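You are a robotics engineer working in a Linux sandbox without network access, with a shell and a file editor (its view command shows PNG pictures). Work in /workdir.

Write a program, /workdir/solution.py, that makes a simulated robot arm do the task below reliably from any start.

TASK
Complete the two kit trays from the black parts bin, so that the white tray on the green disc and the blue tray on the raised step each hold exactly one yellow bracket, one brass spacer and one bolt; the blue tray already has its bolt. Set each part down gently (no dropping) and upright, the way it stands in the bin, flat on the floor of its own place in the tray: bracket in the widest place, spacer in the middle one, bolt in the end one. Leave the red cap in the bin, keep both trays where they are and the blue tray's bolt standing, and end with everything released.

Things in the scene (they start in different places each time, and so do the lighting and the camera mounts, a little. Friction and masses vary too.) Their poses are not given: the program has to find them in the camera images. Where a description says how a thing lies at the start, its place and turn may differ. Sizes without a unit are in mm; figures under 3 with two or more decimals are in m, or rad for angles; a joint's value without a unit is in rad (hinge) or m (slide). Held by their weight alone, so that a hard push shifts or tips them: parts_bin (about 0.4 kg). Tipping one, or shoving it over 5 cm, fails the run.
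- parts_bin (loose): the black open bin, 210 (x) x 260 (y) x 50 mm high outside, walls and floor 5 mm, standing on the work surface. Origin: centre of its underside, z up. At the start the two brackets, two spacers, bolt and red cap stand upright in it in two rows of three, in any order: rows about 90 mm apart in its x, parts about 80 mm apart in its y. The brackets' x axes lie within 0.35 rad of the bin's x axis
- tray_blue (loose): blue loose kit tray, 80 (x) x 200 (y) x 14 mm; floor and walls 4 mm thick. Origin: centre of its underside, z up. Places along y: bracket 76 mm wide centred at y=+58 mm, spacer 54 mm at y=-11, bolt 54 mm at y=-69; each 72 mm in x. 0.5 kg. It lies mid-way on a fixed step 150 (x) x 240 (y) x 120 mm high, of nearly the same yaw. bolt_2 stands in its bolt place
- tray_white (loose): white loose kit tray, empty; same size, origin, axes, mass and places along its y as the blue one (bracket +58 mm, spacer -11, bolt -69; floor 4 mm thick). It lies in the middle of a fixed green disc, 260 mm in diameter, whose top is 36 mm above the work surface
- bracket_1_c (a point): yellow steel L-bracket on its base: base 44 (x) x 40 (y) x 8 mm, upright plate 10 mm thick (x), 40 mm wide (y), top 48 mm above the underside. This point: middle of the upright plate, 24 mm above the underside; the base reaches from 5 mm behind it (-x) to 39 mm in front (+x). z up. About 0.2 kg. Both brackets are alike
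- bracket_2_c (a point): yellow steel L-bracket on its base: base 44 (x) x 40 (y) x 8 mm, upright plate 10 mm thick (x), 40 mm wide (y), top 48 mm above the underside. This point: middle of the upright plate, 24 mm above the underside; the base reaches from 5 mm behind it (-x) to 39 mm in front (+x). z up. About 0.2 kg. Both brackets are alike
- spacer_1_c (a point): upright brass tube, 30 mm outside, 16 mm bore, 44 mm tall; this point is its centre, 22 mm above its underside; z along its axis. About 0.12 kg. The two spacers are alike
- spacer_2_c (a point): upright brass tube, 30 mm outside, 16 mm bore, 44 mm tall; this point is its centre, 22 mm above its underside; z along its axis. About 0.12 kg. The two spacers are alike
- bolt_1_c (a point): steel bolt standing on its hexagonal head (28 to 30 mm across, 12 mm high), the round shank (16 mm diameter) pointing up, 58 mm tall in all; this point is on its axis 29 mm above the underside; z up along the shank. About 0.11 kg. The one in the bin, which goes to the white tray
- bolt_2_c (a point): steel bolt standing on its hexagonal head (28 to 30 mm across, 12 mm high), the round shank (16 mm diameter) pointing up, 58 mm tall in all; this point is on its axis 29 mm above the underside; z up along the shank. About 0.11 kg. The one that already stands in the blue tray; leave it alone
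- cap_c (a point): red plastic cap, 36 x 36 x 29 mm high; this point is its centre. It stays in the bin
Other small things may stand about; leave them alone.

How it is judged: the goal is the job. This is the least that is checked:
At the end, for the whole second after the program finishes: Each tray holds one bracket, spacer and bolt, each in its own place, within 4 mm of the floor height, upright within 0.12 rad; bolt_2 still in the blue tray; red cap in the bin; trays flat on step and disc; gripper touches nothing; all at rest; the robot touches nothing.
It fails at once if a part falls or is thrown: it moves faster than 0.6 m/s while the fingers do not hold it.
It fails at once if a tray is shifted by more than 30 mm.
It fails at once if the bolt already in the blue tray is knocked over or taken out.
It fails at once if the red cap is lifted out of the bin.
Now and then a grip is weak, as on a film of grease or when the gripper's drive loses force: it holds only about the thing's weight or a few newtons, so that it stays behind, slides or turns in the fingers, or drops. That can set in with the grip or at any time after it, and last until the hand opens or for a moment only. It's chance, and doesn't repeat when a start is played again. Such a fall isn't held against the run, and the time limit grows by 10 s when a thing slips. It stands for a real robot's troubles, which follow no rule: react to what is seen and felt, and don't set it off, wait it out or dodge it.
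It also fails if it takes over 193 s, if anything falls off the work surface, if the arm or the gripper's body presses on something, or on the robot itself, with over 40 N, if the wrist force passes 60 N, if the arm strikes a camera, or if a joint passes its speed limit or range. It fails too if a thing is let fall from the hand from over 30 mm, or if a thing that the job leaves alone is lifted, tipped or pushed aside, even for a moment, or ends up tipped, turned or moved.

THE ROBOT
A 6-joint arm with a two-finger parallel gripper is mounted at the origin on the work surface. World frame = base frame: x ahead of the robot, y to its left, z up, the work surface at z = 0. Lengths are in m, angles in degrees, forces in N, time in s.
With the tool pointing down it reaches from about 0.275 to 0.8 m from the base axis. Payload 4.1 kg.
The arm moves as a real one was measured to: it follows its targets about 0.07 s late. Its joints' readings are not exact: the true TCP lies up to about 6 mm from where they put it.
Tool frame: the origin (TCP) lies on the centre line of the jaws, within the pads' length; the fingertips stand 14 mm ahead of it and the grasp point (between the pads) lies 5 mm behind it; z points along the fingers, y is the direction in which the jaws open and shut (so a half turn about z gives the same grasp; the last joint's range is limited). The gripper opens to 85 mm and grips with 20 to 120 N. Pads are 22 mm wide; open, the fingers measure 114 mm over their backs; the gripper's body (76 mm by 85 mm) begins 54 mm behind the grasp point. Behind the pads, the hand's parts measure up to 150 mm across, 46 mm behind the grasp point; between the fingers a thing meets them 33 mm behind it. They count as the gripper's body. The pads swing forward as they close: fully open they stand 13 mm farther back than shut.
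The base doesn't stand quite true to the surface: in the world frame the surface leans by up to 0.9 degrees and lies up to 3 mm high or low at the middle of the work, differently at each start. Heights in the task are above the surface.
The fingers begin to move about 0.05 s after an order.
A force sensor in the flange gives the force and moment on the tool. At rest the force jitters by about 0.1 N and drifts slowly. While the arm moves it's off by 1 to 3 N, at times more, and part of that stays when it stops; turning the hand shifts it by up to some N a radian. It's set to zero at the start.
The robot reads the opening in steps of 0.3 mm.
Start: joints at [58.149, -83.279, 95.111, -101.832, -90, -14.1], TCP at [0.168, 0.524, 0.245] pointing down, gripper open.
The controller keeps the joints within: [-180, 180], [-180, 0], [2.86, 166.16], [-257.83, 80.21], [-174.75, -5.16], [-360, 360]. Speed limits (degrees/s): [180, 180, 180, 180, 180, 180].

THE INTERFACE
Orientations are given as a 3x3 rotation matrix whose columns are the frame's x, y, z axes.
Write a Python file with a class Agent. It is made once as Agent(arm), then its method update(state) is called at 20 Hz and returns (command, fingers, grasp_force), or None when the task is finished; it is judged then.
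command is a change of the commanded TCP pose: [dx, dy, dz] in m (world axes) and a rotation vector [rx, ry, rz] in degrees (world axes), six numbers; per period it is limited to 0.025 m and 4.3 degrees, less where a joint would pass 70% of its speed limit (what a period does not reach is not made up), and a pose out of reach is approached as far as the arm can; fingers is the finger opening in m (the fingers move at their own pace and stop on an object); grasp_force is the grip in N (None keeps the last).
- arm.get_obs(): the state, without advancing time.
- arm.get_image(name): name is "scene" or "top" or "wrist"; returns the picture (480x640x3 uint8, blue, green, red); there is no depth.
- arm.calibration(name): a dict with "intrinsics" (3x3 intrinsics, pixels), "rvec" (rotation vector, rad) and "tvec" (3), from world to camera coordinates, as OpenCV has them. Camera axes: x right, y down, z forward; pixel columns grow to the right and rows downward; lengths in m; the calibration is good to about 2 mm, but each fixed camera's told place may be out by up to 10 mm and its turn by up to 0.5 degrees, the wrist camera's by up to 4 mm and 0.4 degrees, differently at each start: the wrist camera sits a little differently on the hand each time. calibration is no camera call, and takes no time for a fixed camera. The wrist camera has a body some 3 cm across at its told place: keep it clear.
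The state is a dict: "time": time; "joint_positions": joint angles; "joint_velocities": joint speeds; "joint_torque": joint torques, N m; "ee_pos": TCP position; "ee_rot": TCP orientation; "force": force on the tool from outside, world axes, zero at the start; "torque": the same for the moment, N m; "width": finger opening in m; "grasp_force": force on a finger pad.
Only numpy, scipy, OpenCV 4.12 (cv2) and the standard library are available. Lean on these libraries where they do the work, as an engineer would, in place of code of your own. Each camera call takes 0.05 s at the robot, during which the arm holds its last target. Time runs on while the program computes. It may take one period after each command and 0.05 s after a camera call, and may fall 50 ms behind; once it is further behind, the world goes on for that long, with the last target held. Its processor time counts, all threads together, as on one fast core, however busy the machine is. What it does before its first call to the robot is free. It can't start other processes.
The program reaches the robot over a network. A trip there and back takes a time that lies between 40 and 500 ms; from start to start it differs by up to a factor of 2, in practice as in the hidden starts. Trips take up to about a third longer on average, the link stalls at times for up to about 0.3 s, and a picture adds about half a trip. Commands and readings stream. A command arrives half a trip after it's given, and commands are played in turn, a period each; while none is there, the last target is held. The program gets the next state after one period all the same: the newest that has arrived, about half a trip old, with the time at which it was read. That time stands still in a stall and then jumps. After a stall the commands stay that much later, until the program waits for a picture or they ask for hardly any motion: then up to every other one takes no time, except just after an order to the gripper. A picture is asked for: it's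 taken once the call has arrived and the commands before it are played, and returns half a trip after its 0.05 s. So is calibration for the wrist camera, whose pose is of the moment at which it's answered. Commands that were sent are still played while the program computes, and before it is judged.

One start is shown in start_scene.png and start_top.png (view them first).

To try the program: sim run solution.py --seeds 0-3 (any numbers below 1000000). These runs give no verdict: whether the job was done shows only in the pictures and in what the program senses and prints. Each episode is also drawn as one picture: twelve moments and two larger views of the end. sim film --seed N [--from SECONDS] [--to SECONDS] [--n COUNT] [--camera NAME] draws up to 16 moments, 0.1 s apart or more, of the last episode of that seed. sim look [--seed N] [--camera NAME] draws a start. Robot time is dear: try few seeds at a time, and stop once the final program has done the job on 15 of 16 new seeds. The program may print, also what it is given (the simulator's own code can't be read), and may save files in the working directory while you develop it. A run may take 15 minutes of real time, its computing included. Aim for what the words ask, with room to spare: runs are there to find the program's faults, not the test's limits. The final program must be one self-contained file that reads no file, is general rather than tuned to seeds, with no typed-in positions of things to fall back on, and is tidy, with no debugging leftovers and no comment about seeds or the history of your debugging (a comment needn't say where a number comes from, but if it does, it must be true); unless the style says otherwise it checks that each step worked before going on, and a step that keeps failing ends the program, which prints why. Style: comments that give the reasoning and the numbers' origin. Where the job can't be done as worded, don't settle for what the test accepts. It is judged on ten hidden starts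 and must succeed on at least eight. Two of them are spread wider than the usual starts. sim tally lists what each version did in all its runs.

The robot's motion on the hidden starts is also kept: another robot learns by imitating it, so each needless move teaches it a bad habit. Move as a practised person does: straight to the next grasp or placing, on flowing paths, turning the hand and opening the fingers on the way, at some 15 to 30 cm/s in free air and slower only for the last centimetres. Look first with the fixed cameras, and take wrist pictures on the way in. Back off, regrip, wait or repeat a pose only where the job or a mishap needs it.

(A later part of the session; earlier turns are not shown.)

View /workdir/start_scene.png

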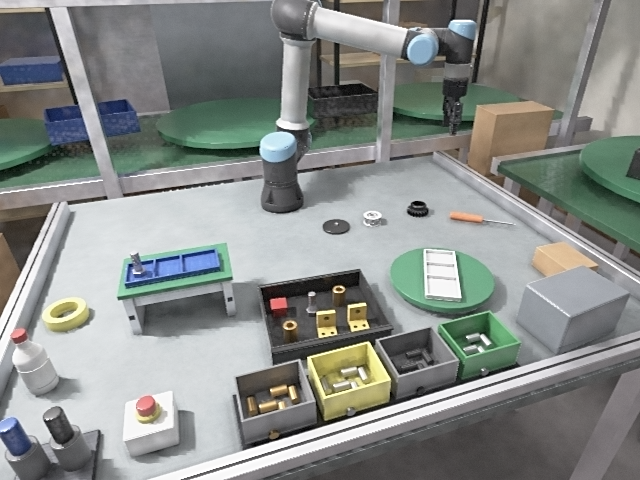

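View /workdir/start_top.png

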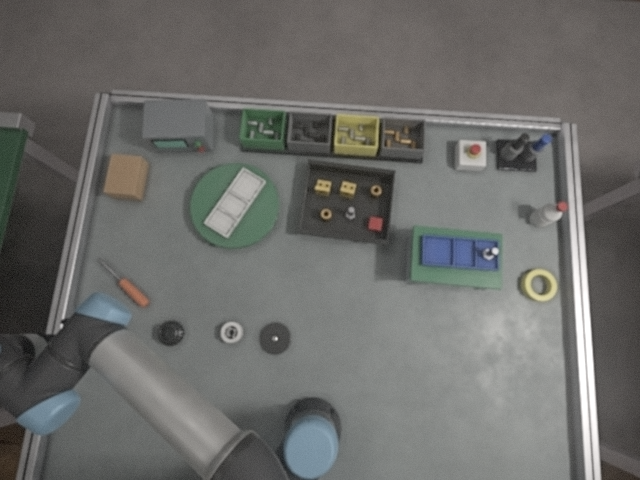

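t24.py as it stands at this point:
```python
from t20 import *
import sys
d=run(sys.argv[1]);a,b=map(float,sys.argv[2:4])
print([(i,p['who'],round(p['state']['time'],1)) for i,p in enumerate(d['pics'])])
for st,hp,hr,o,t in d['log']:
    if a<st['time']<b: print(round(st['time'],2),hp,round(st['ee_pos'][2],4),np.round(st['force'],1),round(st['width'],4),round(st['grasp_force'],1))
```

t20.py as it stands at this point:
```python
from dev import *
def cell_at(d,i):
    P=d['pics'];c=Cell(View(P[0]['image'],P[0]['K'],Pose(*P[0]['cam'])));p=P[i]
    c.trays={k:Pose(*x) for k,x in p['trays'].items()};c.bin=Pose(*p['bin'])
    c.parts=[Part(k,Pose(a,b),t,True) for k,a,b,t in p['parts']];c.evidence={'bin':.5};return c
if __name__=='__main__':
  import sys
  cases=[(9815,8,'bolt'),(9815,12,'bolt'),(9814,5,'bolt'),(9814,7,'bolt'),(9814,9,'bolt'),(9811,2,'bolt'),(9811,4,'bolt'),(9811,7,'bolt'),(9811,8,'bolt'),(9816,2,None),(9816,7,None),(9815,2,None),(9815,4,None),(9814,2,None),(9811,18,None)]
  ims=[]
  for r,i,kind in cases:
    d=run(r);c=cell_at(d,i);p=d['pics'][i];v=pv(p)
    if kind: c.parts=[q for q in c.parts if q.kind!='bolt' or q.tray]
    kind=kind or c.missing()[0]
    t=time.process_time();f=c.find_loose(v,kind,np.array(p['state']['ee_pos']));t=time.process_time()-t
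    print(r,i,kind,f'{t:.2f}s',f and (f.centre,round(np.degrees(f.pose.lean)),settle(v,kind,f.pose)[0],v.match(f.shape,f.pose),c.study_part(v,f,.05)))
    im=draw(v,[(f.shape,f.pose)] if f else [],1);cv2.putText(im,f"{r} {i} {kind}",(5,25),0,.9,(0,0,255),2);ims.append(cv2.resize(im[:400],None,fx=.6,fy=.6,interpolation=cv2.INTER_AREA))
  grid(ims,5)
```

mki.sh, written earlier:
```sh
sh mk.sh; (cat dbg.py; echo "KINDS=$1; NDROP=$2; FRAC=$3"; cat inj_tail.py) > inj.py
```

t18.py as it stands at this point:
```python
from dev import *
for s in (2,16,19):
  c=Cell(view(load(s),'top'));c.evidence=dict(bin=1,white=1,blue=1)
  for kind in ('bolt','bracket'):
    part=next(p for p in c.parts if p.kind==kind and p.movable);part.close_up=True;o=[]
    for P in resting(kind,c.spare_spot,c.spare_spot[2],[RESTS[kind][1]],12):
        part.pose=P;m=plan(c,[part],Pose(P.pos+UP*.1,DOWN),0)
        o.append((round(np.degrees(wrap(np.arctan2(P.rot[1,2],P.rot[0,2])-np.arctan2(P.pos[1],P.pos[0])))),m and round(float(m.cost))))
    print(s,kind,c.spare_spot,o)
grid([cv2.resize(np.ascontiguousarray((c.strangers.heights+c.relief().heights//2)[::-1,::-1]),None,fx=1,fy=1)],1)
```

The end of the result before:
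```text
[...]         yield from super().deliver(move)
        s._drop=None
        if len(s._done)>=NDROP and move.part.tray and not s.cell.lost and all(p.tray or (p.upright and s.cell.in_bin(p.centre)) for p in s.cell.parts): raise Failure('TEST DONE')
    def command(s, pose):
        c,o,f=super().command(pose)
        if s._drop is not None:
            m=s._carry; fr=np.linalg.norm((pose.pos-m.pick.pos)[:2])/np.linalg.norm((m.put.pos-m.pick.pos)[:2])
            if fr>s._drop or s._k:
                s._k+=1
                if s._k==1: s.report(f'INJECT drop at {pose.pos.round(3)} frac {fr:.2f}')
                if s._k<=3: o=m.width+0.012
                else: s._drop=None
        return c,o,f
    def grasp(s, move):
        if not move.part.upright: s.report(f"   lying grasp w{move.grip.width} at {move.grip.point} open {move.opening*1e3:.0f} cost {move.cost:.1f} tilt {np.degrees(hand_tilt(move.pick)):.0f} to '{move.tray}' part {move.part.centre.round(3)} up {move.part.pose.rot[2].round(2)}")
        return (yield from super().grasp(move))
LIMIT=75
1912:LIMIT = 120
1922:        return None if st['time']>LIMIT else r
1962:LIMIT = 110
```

```bash
cd /workdir && sh mki.sh "('bolt','bracket')" 2 "(0.05,0.98)"; sed -i 's/^LIMIT *= *75/LIMIT = 110/' inj.py; sim run inj.py --seeds 30,31,32,33 2>&1 | grep -v drawn
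```

```text
seed 30: ran (71.8 s, 2.49 s of it while the program computed)
  peaks (forces smoothed over 0.04 s; joint_speed as a share of its limit): {'wrist_N': 25.2, 'joint_speed': 0.45}
  printed:
    log 20373
       8.8 s     touch True 2.2 mm, tilt 0
       9.3 s  spacer set down in the blue tray
      14.6 s  INJECT drop at [0.403 0.191 0.151] frac 0.27
      15.2 s  the bracket slipped out of the fingers
      15.9 s  found the bracket lying
      17.3 s     lying grasp w40 at (22, 0, 4) open 56 cost 21.9 tilt 1 to '' part [0.317 0.132 0.012] up [ 1.    0.01 -0.01]
      27.1 s     touch True 0.1 mm, tilt 0
      27.6 s  bracket set down for a new grasp
      28.5 s     lying grasp w40 at (7, 0, 26) open 56 cost 5.8 tilt 45 to 'white' part [ 0.153 -0.492  0.016] up [ 1.    0.02 -0.01]
      32.7 s  the bracket slipped out of the fingers
      34.0 s  found the bracket lying
      34.5 s     lying grasp w40 at (7, 0, 26) open 56 cost 5.8 tilt 45 to 'white' part [ 0.153 -0.488  0.015] up [ 1.    0.01 -0.02]
      41.2 s  the bracket has slid 4 mm and turned 1 degrees
      43.1 s     touch True 0.9 mm, tilt 46
      43.8 s  bracket set down in the white tray
      51.9 s     touch True 1.6 mm, tilt 0
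      52.4 s  spacer set down in the white tray
      56.1 s  INJECT drop at [0.425 0.245 0.108] frac 0.11
      56.7 s  the bolt slipped out of the fingers
      57.4 s  found the bolt lying
      58.4 s     lying grasp w16 at (0, 0, 34) open 32 cost 20.9 tilt 54 to 'white' part [0.439 0.151 0.009] up [-0.94 -0.01 -0.35]
      68.0 s  the bolt has slid 4 mm and turned 11 degrees
      70.0 s     touch True 2.9 mm, tilt 46
      70.5 s  bolt set down in the white tray
      70.5 s  stopping: TEST DONE
seed 31: ran (28.62 s, 2.05 s of it while the program computed)
  peaks (forces smoothed over 0.04 s; joint_speed as a share of its limit): {'wrist_N': 8.7, 'joint_speed': 0.52}
  printed:
    log 20375
      10.9 s     touch True 0.6 mm, tilt 0
      11.3 s  spacer set down in the white tray
      16.9 s  INJECT drop at [0.406 0.379 0.132] frac 0.10
      17.5 s  the bolt slipped out of the fingers
      17.9 s  found the bolt lying
      18.8 s  no bolt where one was expected
      19.1 s  found the bolt lying
      19.6 s  no bolt where one was expected
      19.9 s  found the bolt lying
      20.4 s  no bolt where one was expected
      20.7 s  found the bolt lying
      21.2 s  no bolt where one was expected
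      21.6 s  found the bolt lying
      22.0 s  no bolt where one was expected
      22.4 s  found the bolt lying
      22.8 s  no bolt where one was expected
      23.1 s  found the bolt lying
      23.5 s  no bolt where one was expected
      23.8 s  found the bolt lying
      24.2 s  no bolt where one was expected
      24.5 s  found the bolt lying
      25.0 s  no bolt where one was expected
      25.3 s  found the bolt lying
      25.7 s  no bolt where one was expected
      26.0 s  found the bolt lying
      26.4 s  no bolt where one was expected
      26.7 s  found the bolt lying
      27.3 s  no bolt where one was expected
      27.3 s  stopping: the trays are still not complete after 14 tries
seed 32: ran (94.77 s, 3.08 s of it while the program computed)
  peaks (forces smoothed over 0.04 s; joint_speed as a share of its limit): {'wrist_N': 50.26, 'joint_speed': 0.46}
  printed:
    log 20374
       9.9 s     touch True -1.3 mm, tilt 0
      10.6 s  spacer set down in the white tray
      14.0 s  INJECT drop at [ 0.4   -0.164  0.128] frac 0.27
      14.5 s  the bolt slipped out of the fingers
      15.0 s  found the bolt lying
      16.1 s     lying grasp w16 at (0, 0, 34) open 32 cost 21.0 tilt 0 to '' part [ 0.416 -0.103  0.007] up [-0.99 -0.   -0.13]
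      18.9 s  the fingers closed to 32 mm, not on the bolt
      19.9 s  found the bolt lying
      19.9 s     lying grasp w16 at (0, 0, 45) open 32 cost 22.9 tilt 0 to '' part [ 0.414 -0.102  0.008] up [-0.99 -0.03 -0.14]
      23.8 s  the fingers closed to 32 mm, not on the bolt
      24.8 s  found the bolt lying
      25.2 s     lying grasp w28 at (0, 0, 6) open 44 cost 23.2 tilt 0 to '' part [ 0.416 -0.101  0.008] up [-0.99 -0.07 -0.15]
      27.5 s  the fingers closed to 44 mm, not on the bolt
      28.8 s  found the bolt lying
      28.8 s     lying grasp w16 at (0, 0, 34) open 32 cost 30.1 tilt 0 to '' part [ 0.415 -0.101  0.009] up [-0.99 -0.08 -0.15]
      31.0 s  the fingers closed to 32 mm, not on the bolt
      32.0 s  found the bolt lying
      32.5 s     lying grasp w28 at (0, 0, 6) open 44 cost 33.2 tilt 0 to '' part [ 0.416 -0.101  0.009] up [-0.99 -0.08 -0.14]
      34.7 s  the fingers closed to 44 mm, not on the bolt
      35.7 s  found the bolt lying
      36.1 s     lying grasp w16 at (0, 0, 45) open 32 cost 35.5 tilt 35 to '' part [ 0.416 -0.101  0.009] up [-0.99 -0.08 -0.14]
      39.0 s  the fingers closed to 32 mm, not on the bolt
      40.5 s  found the bolt lying
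      40.5 s     lying grasp w16 at (0, 0, 34) open 32 cost 40.1 tilt 0 to '' part [ 0.414 -0.103  0.009] up [-0.99 -0.08 -0.14]
      42.9 s  the fingers closed to 32 mm, not on the bolt
      43.9 s  found the bolt lying
      43.9 s     lying grasp w28 at (0, 0, 6) open 44 cost 43.1 tilt 0 to '' part [ 0.415 -0.102  0.009] up [-0.99 -0.08 -0.14]
      46.4 s  the fingers closed to 44 mm, not on the bolt
      47.6 s  found the bolt lying
      48.0 s     lying grasp w16 at (0, 0, 45) open 32 cost 47.3 tilt 35 to '' part [ 0.417 -0.101  0.009] up [-0.99 -0.09 -0.14]
      55.1 s     touch True 1.4 mm, tilt 36
      55.6 s  the bolt was not seen standing in its place
      56.7 s  found the bolt lying
      57.1 s     lying grasp w16 at (0, 0, 45) open 32 cost 29.0 tilt 45 to 'white' part [ 0.152 -0.5    0.007] up [-0.98 -0.12 -0.14]
      68.3 s     touch True 4.4 mm, tilt 53
      68.7 s  bolt set down in the white tray
      73.2 s  INJECT drop at [0.527 0.068 0.193] frac 0.49
      73.9 s  the bracket slipped out of the fingers
      74.9 s  found the bracket lying
      75.8 s     lying grasp w10 at (0, 0, 31) open 26 cost 17.1 tilt 35 to 'white' part [0.545 0.196 0.015] up [-0.   -1.   -0.02]
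      86.9 s  the bracket has slid 3 mm and turned 11 degrees
      90.1 s  the bracket has slid 28 mm and turned 2 degrees
      93.0 s     touch True -10.5 mm, tilt 23
      93.4 s  the bracket was not seen standing in its place
      93.4 s  stopping: the trays are still not complete after 14 tries
seed 33: ran (92.98 s, 3.56 s of it while the program computed)
  peaks (forces smoothed over 0.04 s; joint_speed as a share of its limit): {'wrist_N': 44.09, 'joint_speed': 0.69}
  printed:
    log 20377
       8.4 s     touch True 2.8 mm, tilt 0
       8.9 s  spacer set down in the blue tray
      17.9 s     touch True 2.0 mm, tilt 0
      18.4 s  spacer set down in the white tray
      24.7 s  INJECT drop at [ 0.449 -0.09   0.149] frac 0.49
      25.3 s  the bolt slipped out of the fingers
      25.9 s  found the bolt lying
      26.8 s     lying grasp w28 at (0, 0, 6) open 44 cost 31.4 tilt 54 to '' part [ 0.495 -0.163  0.001] up [-0.85  0.5  -0.16]
      30.0 s  the hand met something on the way to the bolt
      32.5 s  found the bolt lying
      33.0 s     lying grasp w16 at (0, 0, 34) open 32 cost 30.1 tilt 54 to '' part [ 0.494 -0.167  0.   ] up [-0.85  0.51 -0.14]
      36.2 s  the fingers closed to 27 mm, not on the bolt
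      38.6 s  found the bolt lying
      39.1 s     lying grasp w28 at (0, 0, 6) open 44 cost 39.8 tilt 35 to '' part [ 0.493 -0.167  0.   ] up [-0.84  0.52 -0.14]
      45.0 s  the bolt has slid 6 mm and turned 21 degrees
      47.7 s     touch True 5.1 mm, tilt 56
      48.2 s  the bolt was not seen standing in its place
      50.1 s  found the bolt lying
      50.6 s     lying grasp w16 at (0, 0, 45) open 32 cost 7.5 tilt 45 to 'white' part [ 0.155 -0.455  0.004] up [-0.84  0.53 -0.14]
      53.1 s  the hand met something on the way to the bolt
      54.8 s  found the bolt lying
      55.3 s     lying grasp w16 at (0, 0, 34) open 32 cost 17.4 tilt 54 to 'white' part [ 0.155 -0.455  0.004] up [-0.81  0.56 -0.14]
      58.1 s  the hand met something on the way to the bolt
      60.1 s  found the bolt lying
      60.6 s     lying grasp w16 at (0, 0, 45) open 32 cost 17.5 tilt 45 to 'white' part [ 0.155 -0.455  0.004] up [-0.8   0.59 -0.14]
      63.0 s  the hand met something on the way to the bolt
      64.6 s  found the bolt lying
      65.2 s     lying grasp w16 at (0, 0, 34) open 32 cost 27.4 tilt 54 to 'white' part [ 0.155 -0.455  0.005] up [-0.79  0.6  -0.14]
      68.1 s  the hand met something on the way to the bolt
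      70.1 s  found the bolt lying
      70.6 s     lying grasp w16 at (0, 0, 45) open 32 cost 27.5 tilt 45 to 'white' part [ 0.155 -0.455  0.005] up [-0.79  0.6  -0.14]
      73.1 s  the hand met something on the way to the bolt
      74.8 s  found the bolt lying
      75.4 s     lying grasp w28 at (0, 0, 6) open 44 cost 31.0 tilt 45 to '' part [ 0.156 -0.455  0.005] up [-0.78  0.61 -0.14]
      78.0 s  the hand met something on the way to the bolt
      79.7 s  found the bolt lying
      80.3 s     lying grasp w16 at (0, 0, 45) open 32 cost 37.5 tilt 45 to 'white' part [ 0.155 -0.455  0.005] up [-0.78  0.61 -0.14]
      82.8 s  the hand met something on the way to the bolt
      84.5 s  found the bolt lying
      85.1 s     lying grasp w16 at (0, 0, 34) open 32 cost 38.7 tilt 54 to 'white' part [ 0.155 -0.455  0.005] up [-0.78  0.61 -0.14]
      91.2 s  the hand met something on the way to the bolt
      91.5 s  stopping: the trays are still not complete after 14 tries
4 run
```

```bash
cd /workdir && python3 t24.py 20374 18.3 19.2 | tail -n +2| head -20; python3 t24.py 20377 51.8 53.3; python3 t24.py 20374 89 93.5 | awk 'NR%4==1';python3 - <<'E'
from t20 import *
ims=[]
for r,idx in ((20375,(5,6)),(20377,(9,18,19)),(20374,(-5,-4,-3,-2))):
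  P=run(r)['pics']
  for i in idx:
    p=P[i];v=pv(p);q=P[i+1]
    it=[(SHAPES[k],Pose(a,b)) for k,a,b,t in q['parts']+(p['parts'] if r==20375 else [])]
    im=draw(v,[x for x in it if v.share_shown(*x)>0.05],1);cv2.putText(im,f"{r} {i} {p['who']} {p['state']['time']:.1f}",(5,20),0,.7,(0,0,255),2);ims.append(cv2.resize(im,None,fx=.8,fy=.8,interpolation=cv2.INTER_AREA))
grid(ims,3)
E
```

View /workdir/pics/m0.png

```text
18.35 [ 0.4197 -0.0994  0.0147] 0.0174 [-0.5 -0.3  0.4] 0.0319 0.0
18.4 [ 0.4197 -0.0994  0.0139] 0.0167 [-0.6  0.   0.2] 0.0319 0.0
18.45 [ 0.4197 -0.0994  0.0131] 0.0158 [-0.5  0.2  0.4] 0.0319 0.0
18.5 [ 0.4197 -0.0994  0.0131] 0.015 [-0.6 -0.   0.2] 0.0319 0.0
18.55 [ 0.4197 -0.0994  0.0128] 0.0143 [-0.5 -0.2  0.2] 0.0319 0.0
18.6 [ 0.4197 -0.0994  0.0124] 0.0135 [-0.2 -0.1  0.3] 0.0319 0.0
18.64 [ 0.4197 -0.0994  0.012 ] 0.0131 [-0.5  0.1  0.3] 0.0319 0.0
18.69 [ 0.4197 -0.0994  0.0116] 0.0129 [-0.5 -0.1  0.6] 0.0319 0.0
18.75 [ 0.4197 -0.0994  0.0112] 0.0126 [-0.1 -0.2  0.8] 0.0319 0.0
18.79 [ 0.4197 -0.0994  0.0108] 0.0123 [-0.3 -0.1  1. ] 0.0319 0.0
18.84 [ 0.4197 -0.0994  0.0104] 0.0119 [-0.6 -0.3  1.1] 0.0319 0.0
18.89 [ 0.4197 -0.0994  0.0145] 0.0115 [-4.9  1.9 14.8] 0.0319 6.9
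18.94 [ 0.4197 -0.0994  0.0145] 0.0114 [-10.7   4.8  28.5] 0.0319 14.0
19.0 [ 0.4197 -0.0994  0.0145] 0.0114 [-12.3   6.2  31.8] 0.0319 16.3
19.05 [ 0.4197 -0.0994  0.0145] 0.0129 [-0.8  0.4 -0.1] 0.0319 0.0
19.1 [ 0.4197 -0.0994  0.0145] 0.0143 [-0.4 -0.2  0.3] 0.0355 0.0
19.14 [ 0.4197 -0.0994  0.016 ] 0.0147 [-0.8 -0.  -0.2] 0.0396 0.0
19.19 [ 0.4197 -0.0994  0.0188] 0.0146 [-0.6 -0.1 -0.1] 0.0399 0.0
[(0, 'work', 0.0), (1, 'approach', 2.6), (2, 'deliver', 6.6), (3, 'let_go', 8.9), (4, 'approach', 11.2), (5, 'deliver', 16.0), (6, 'let_go', 18.4), (7, 'approach', 21.9), (8, 'locate', 25.9), (9, 'approach', 26.8), (10, 'locate', 32.5), (11, 'approach', 33.0), (12, 'locate', 38.6), (13, 'approach', 39.1), (14, 'deliver', 45.0), (15, 'deliver', 46.1), (16, 'let_go', 48.2), (17, 'locate', 50.1), (18, 'approach', 50.6), (19, 'locate', 54.8), (20, 'approach', 55.3), (21, 'locate', 60.1), (22, 'approach', 60.6), (23, 'locate', 64.6), (24, 'approach', 65.2), (25, 'locate', 70.1), (26, 'approach', 70.6), (27, 'locate', 74.8), (28, 'approach', 75.4), (29, 'locate', 79.7), (30, 'approach', 80.3), (31, 'locate', 84.5), (32, 'approach', 85.1), (33, 'main', 91.5)]
51.83 [ 0.1313 -0.4677  0.0685] 0.0791 [-1.9 -1.6 -0.3] 0.0319 0.0
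51.88 [ 0.1313 -0.4677  0.0633] 0.0753 [-1.5 -1.5 -0.8] 0.0319 0.0
51.92 [ 0.1313 -0.4677  0.056 ] 0.0737 [-0.9 -0.9 -0.2] 0.0319 0.0
51.98 [ 0.1313 -0.4677  0.0475] 0.0722 [-1.  -0.7  0.6] 0.0319 0.0
52.02 [ 0.1313 -0.4677  0.0406] 0.0703 [-0.3 -0.5  0.6] 0.0319 0.0
52.06 [ 0.1313 -0.4677  0.0359] 0.0681 [ 0.2 -0.7  0.4] 0.0319 0.0
52.12 [ 0.1313 -0.4677  0.0324] 0.0609 [ 0.5 -0.9  1.2] 0.0319 0.0
52.18 [ 0.1313 -0.4677  0.0291] 0.052 [-0.6 -1.7 -0.3] 0.0319 0.0
52.2 [ 0.1313 -0.4677  0.0257] 0.0494 [-0.8 -1.7 -1.3] 0.0319 0.0
52.27 [ 0.1313 -0.4677  0.0226] 0.0395 [-1.2 -1.5 -1.5] 0.0319 0.0
52.33 [ 0.1313 -0.4677  0.0207] 0.035 [-0.9 -0.7 -0.5] 0.0319 0.0
52.38 [ 0.1313 -0.4677  0.0207] 0.0315 [-0.3 -0.3 -0.1] 0.0319 0.0
52.43 [ 0.1313 -0.4677  0.0207] 0.0276 [-0.6 -0.5  0.2] 0.0319 0.0
52.48 [ 0.1313 -0.4677  0.0207] 0.0249 [-0.4 -1.2 -0.2] 0.0319 0.0
52.52 [ 0.1313 -0.4677  0.0199] 0.0223 [-0.8 -1.3 -0.3] 0.0319 0.0
52.58 [ 0.1313 -0.4677  0.0191] 0.021 [-0.6 -0.8 -0.3] 0.0319 0.0
52.62 [ 0.1313 -0.4677  0.0183] 0.0208 [-0.9 -1.   0.1] 0.0319 0.0
52.68 [ 0.1313 -0.4677  0.0179] 0.0208 [-1.  -1.   0.4] 0.0319 0.0
52.7 [ 0.1313 -0.4677  0.0179] 0.0207 [-0.8 -0.8  0.5] 0.0319 0.0
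52.7 [ 0.1313 -0.4677  0.0179] 0.0207 [-0.8 -0.8  0.5] 0.0319 0.0
52.7 [ 0.1313 -0.4677  0.0179] 0.0207 [-0.8 -0.8  0.5] 0.0319 0.0
52.7 [ 0.1313 -0.4677  0.0179] 0.0207 [-0.8 -0.8  0.5] 0.0319 0.0
52.7 [ 0.1313 -0.4677  0.0179] 0.0207 [-0.8 -0.8  0.5] 0.0319 0.0
52.97 [ 0.1313 -0.4677  0.0171] 0.0185 [-1.3 -0.5  0.9] 0.0319 0.5
53.02 [ 0.1313 -0.4677  0.0163] 0.0185 [-1.  -0.3  1.3] 0.0319 0.7
53.06 [ 0.1313 -0.4677  0.0214] 0.0184 [-2.   0.4  5.5] 0.0319 2.8
53.13 [ 0.1313 -0.4677  0.0224] 0.0184 [-2.3  1.3  8.2] 0.0319 4.2
53.16 [ 0.1313 -0.4677  0.0252] 0.0183 [-2.4  1.3  8.3] 0.0319 4.2
53.23 [ 0.1313 -0.4677  0.0299] 0.018 [-6.   4.8 26.6] 0.0319 13.2
53.28 [ 0.1313 -0.4677  0.0346] 0.0184 [-3.   2.5  9.3] 0.0319 5.1
[(0, 'work', 0.0), (1, 'approach', 4.1), (2, 'deliver', 7.7), (3, 'let_go', 10.6), (4, 'approach', 12.4), (5, 'locate', 15.0), (6, 'approach', 16.1), (7, 'locate', 19.9), (8, 'locate', 24.8), (9, 'approach', 25.2), (10, 'locate', 28.8), (11, 'locate', 32.0), (12, 'approach', 32.5), (13, 'locate', 35.7), (14, 'approach', 36.1), (15, 'locate', 40.5), (16, 'locate', 43.9), (17, 'locate', 47.6), (18, 'approach', 48.0), (19, 'deliver', 53.6), (20, 'let_go', 55.6), (21, 'locate', 56.7), (22, 'approach', 57.1), (23, 'deliver', 66.9), (24, 'let_go', 68.7), (25, 'approach', 70.7), (26, 'locate', 74.9), (27, 'approach', 75.8), (28, 'deliver', 86.9), (29, 'deliver', 90.1), (30, 'let_go', 93.4), (31, 'main', 93.4)]
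89.26 [ 0.2269 -0.3945  0.1468] 0.1541 [ 1.8  2.9 -3.1] 0.0096 23.4
89.45 [ 0.191  -0.4347  0.1371] 0.1472 [ 1.7  2.  -2.3] 0.0096 23.4
89.65 [ 0.1579 -0.4718  0.1216] 0.1377 [ 2.6  2.5 -3.3] 0.0096 23.5
89.86 [ 0.1491 -0.4815  0.1001] 0.1221 [ 0.7  1.2 -2. ] 0.0096 23.4
90.24 [ 0.1493 -0.4822  0.0901] 0.0983 [ 1.6  2.7 -1.9] 0.0096 23.4
90.44 [ 0.1497 -0.4824  0.0684] 0.0868 [ 1.1  1.7 -1.6] 0.0096 23.4
90.64 [ 0.1498 -0.4824  0.0573] 0.0664 [ 1.8  2.8 -2.6] 0.0096 23.4
90.84 [ 0.1498 -0.4824  0.0557] 0.057 [ 1.7  2.2 -2.9] 0.0096 23.4
91.03 [ 0.1498 -0.4824  0.0525] 0.0552 [ 1.7  2.4 -2.3] 0.0096 23.4
91.23 [ 0.1498 -0.4824  0.0493] 0.052 [ 1.7  2.2 -2.4] 0.0096 23.4
91.44 [ 0.1498 -0.4824  0.0473] 0.0486 [ 1.6  2.  -2.4] 0.0096 23.4
91.62 [ 0.1498 -0.4824  0.0457] 0.047 [ 1.6  2.3 -2.3] 0.0096 23.4
91.84 [ 0.1498 -0.4824  0.0441] 0.0452 [ 1.6  2.4 -2.5] 0.0096 23.4
92.04 [ 0.1498 -0.4824  0.0425] 0.0436 [ 1.4  2.2 -2.6] 0.0096 23.4
92.24 [ 0.1498 -0.4824  0.0409] 0.042 [ 1.5  2.2 -2.6] 0.0096 23.4
92.44 [ 0.1498 -0.4824  0.0393] 0.0405 [ 1.5  2.2 -2.8] 0.0096 23.4
92.63 [ 0.1498 -0.4824  0.0377] 0.0389 [ 1.2  2.1 -2.6] 0.0096 23.4
92.84 [ 0.1498 -0.4824  0.0361] 0.0372 [ 1.4  2.2 -2.5] 0.0096 23.4
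93.04 [ 0.1498 -0.4824  0.0373] 0.0358 [1.7 3.2 2.6] 0.0096 24.2
93.24 [ 0.1498 -0.4824  0.0373] 0.037 [ 1.4  1.5 -0.2] 0.0132 0.0
```

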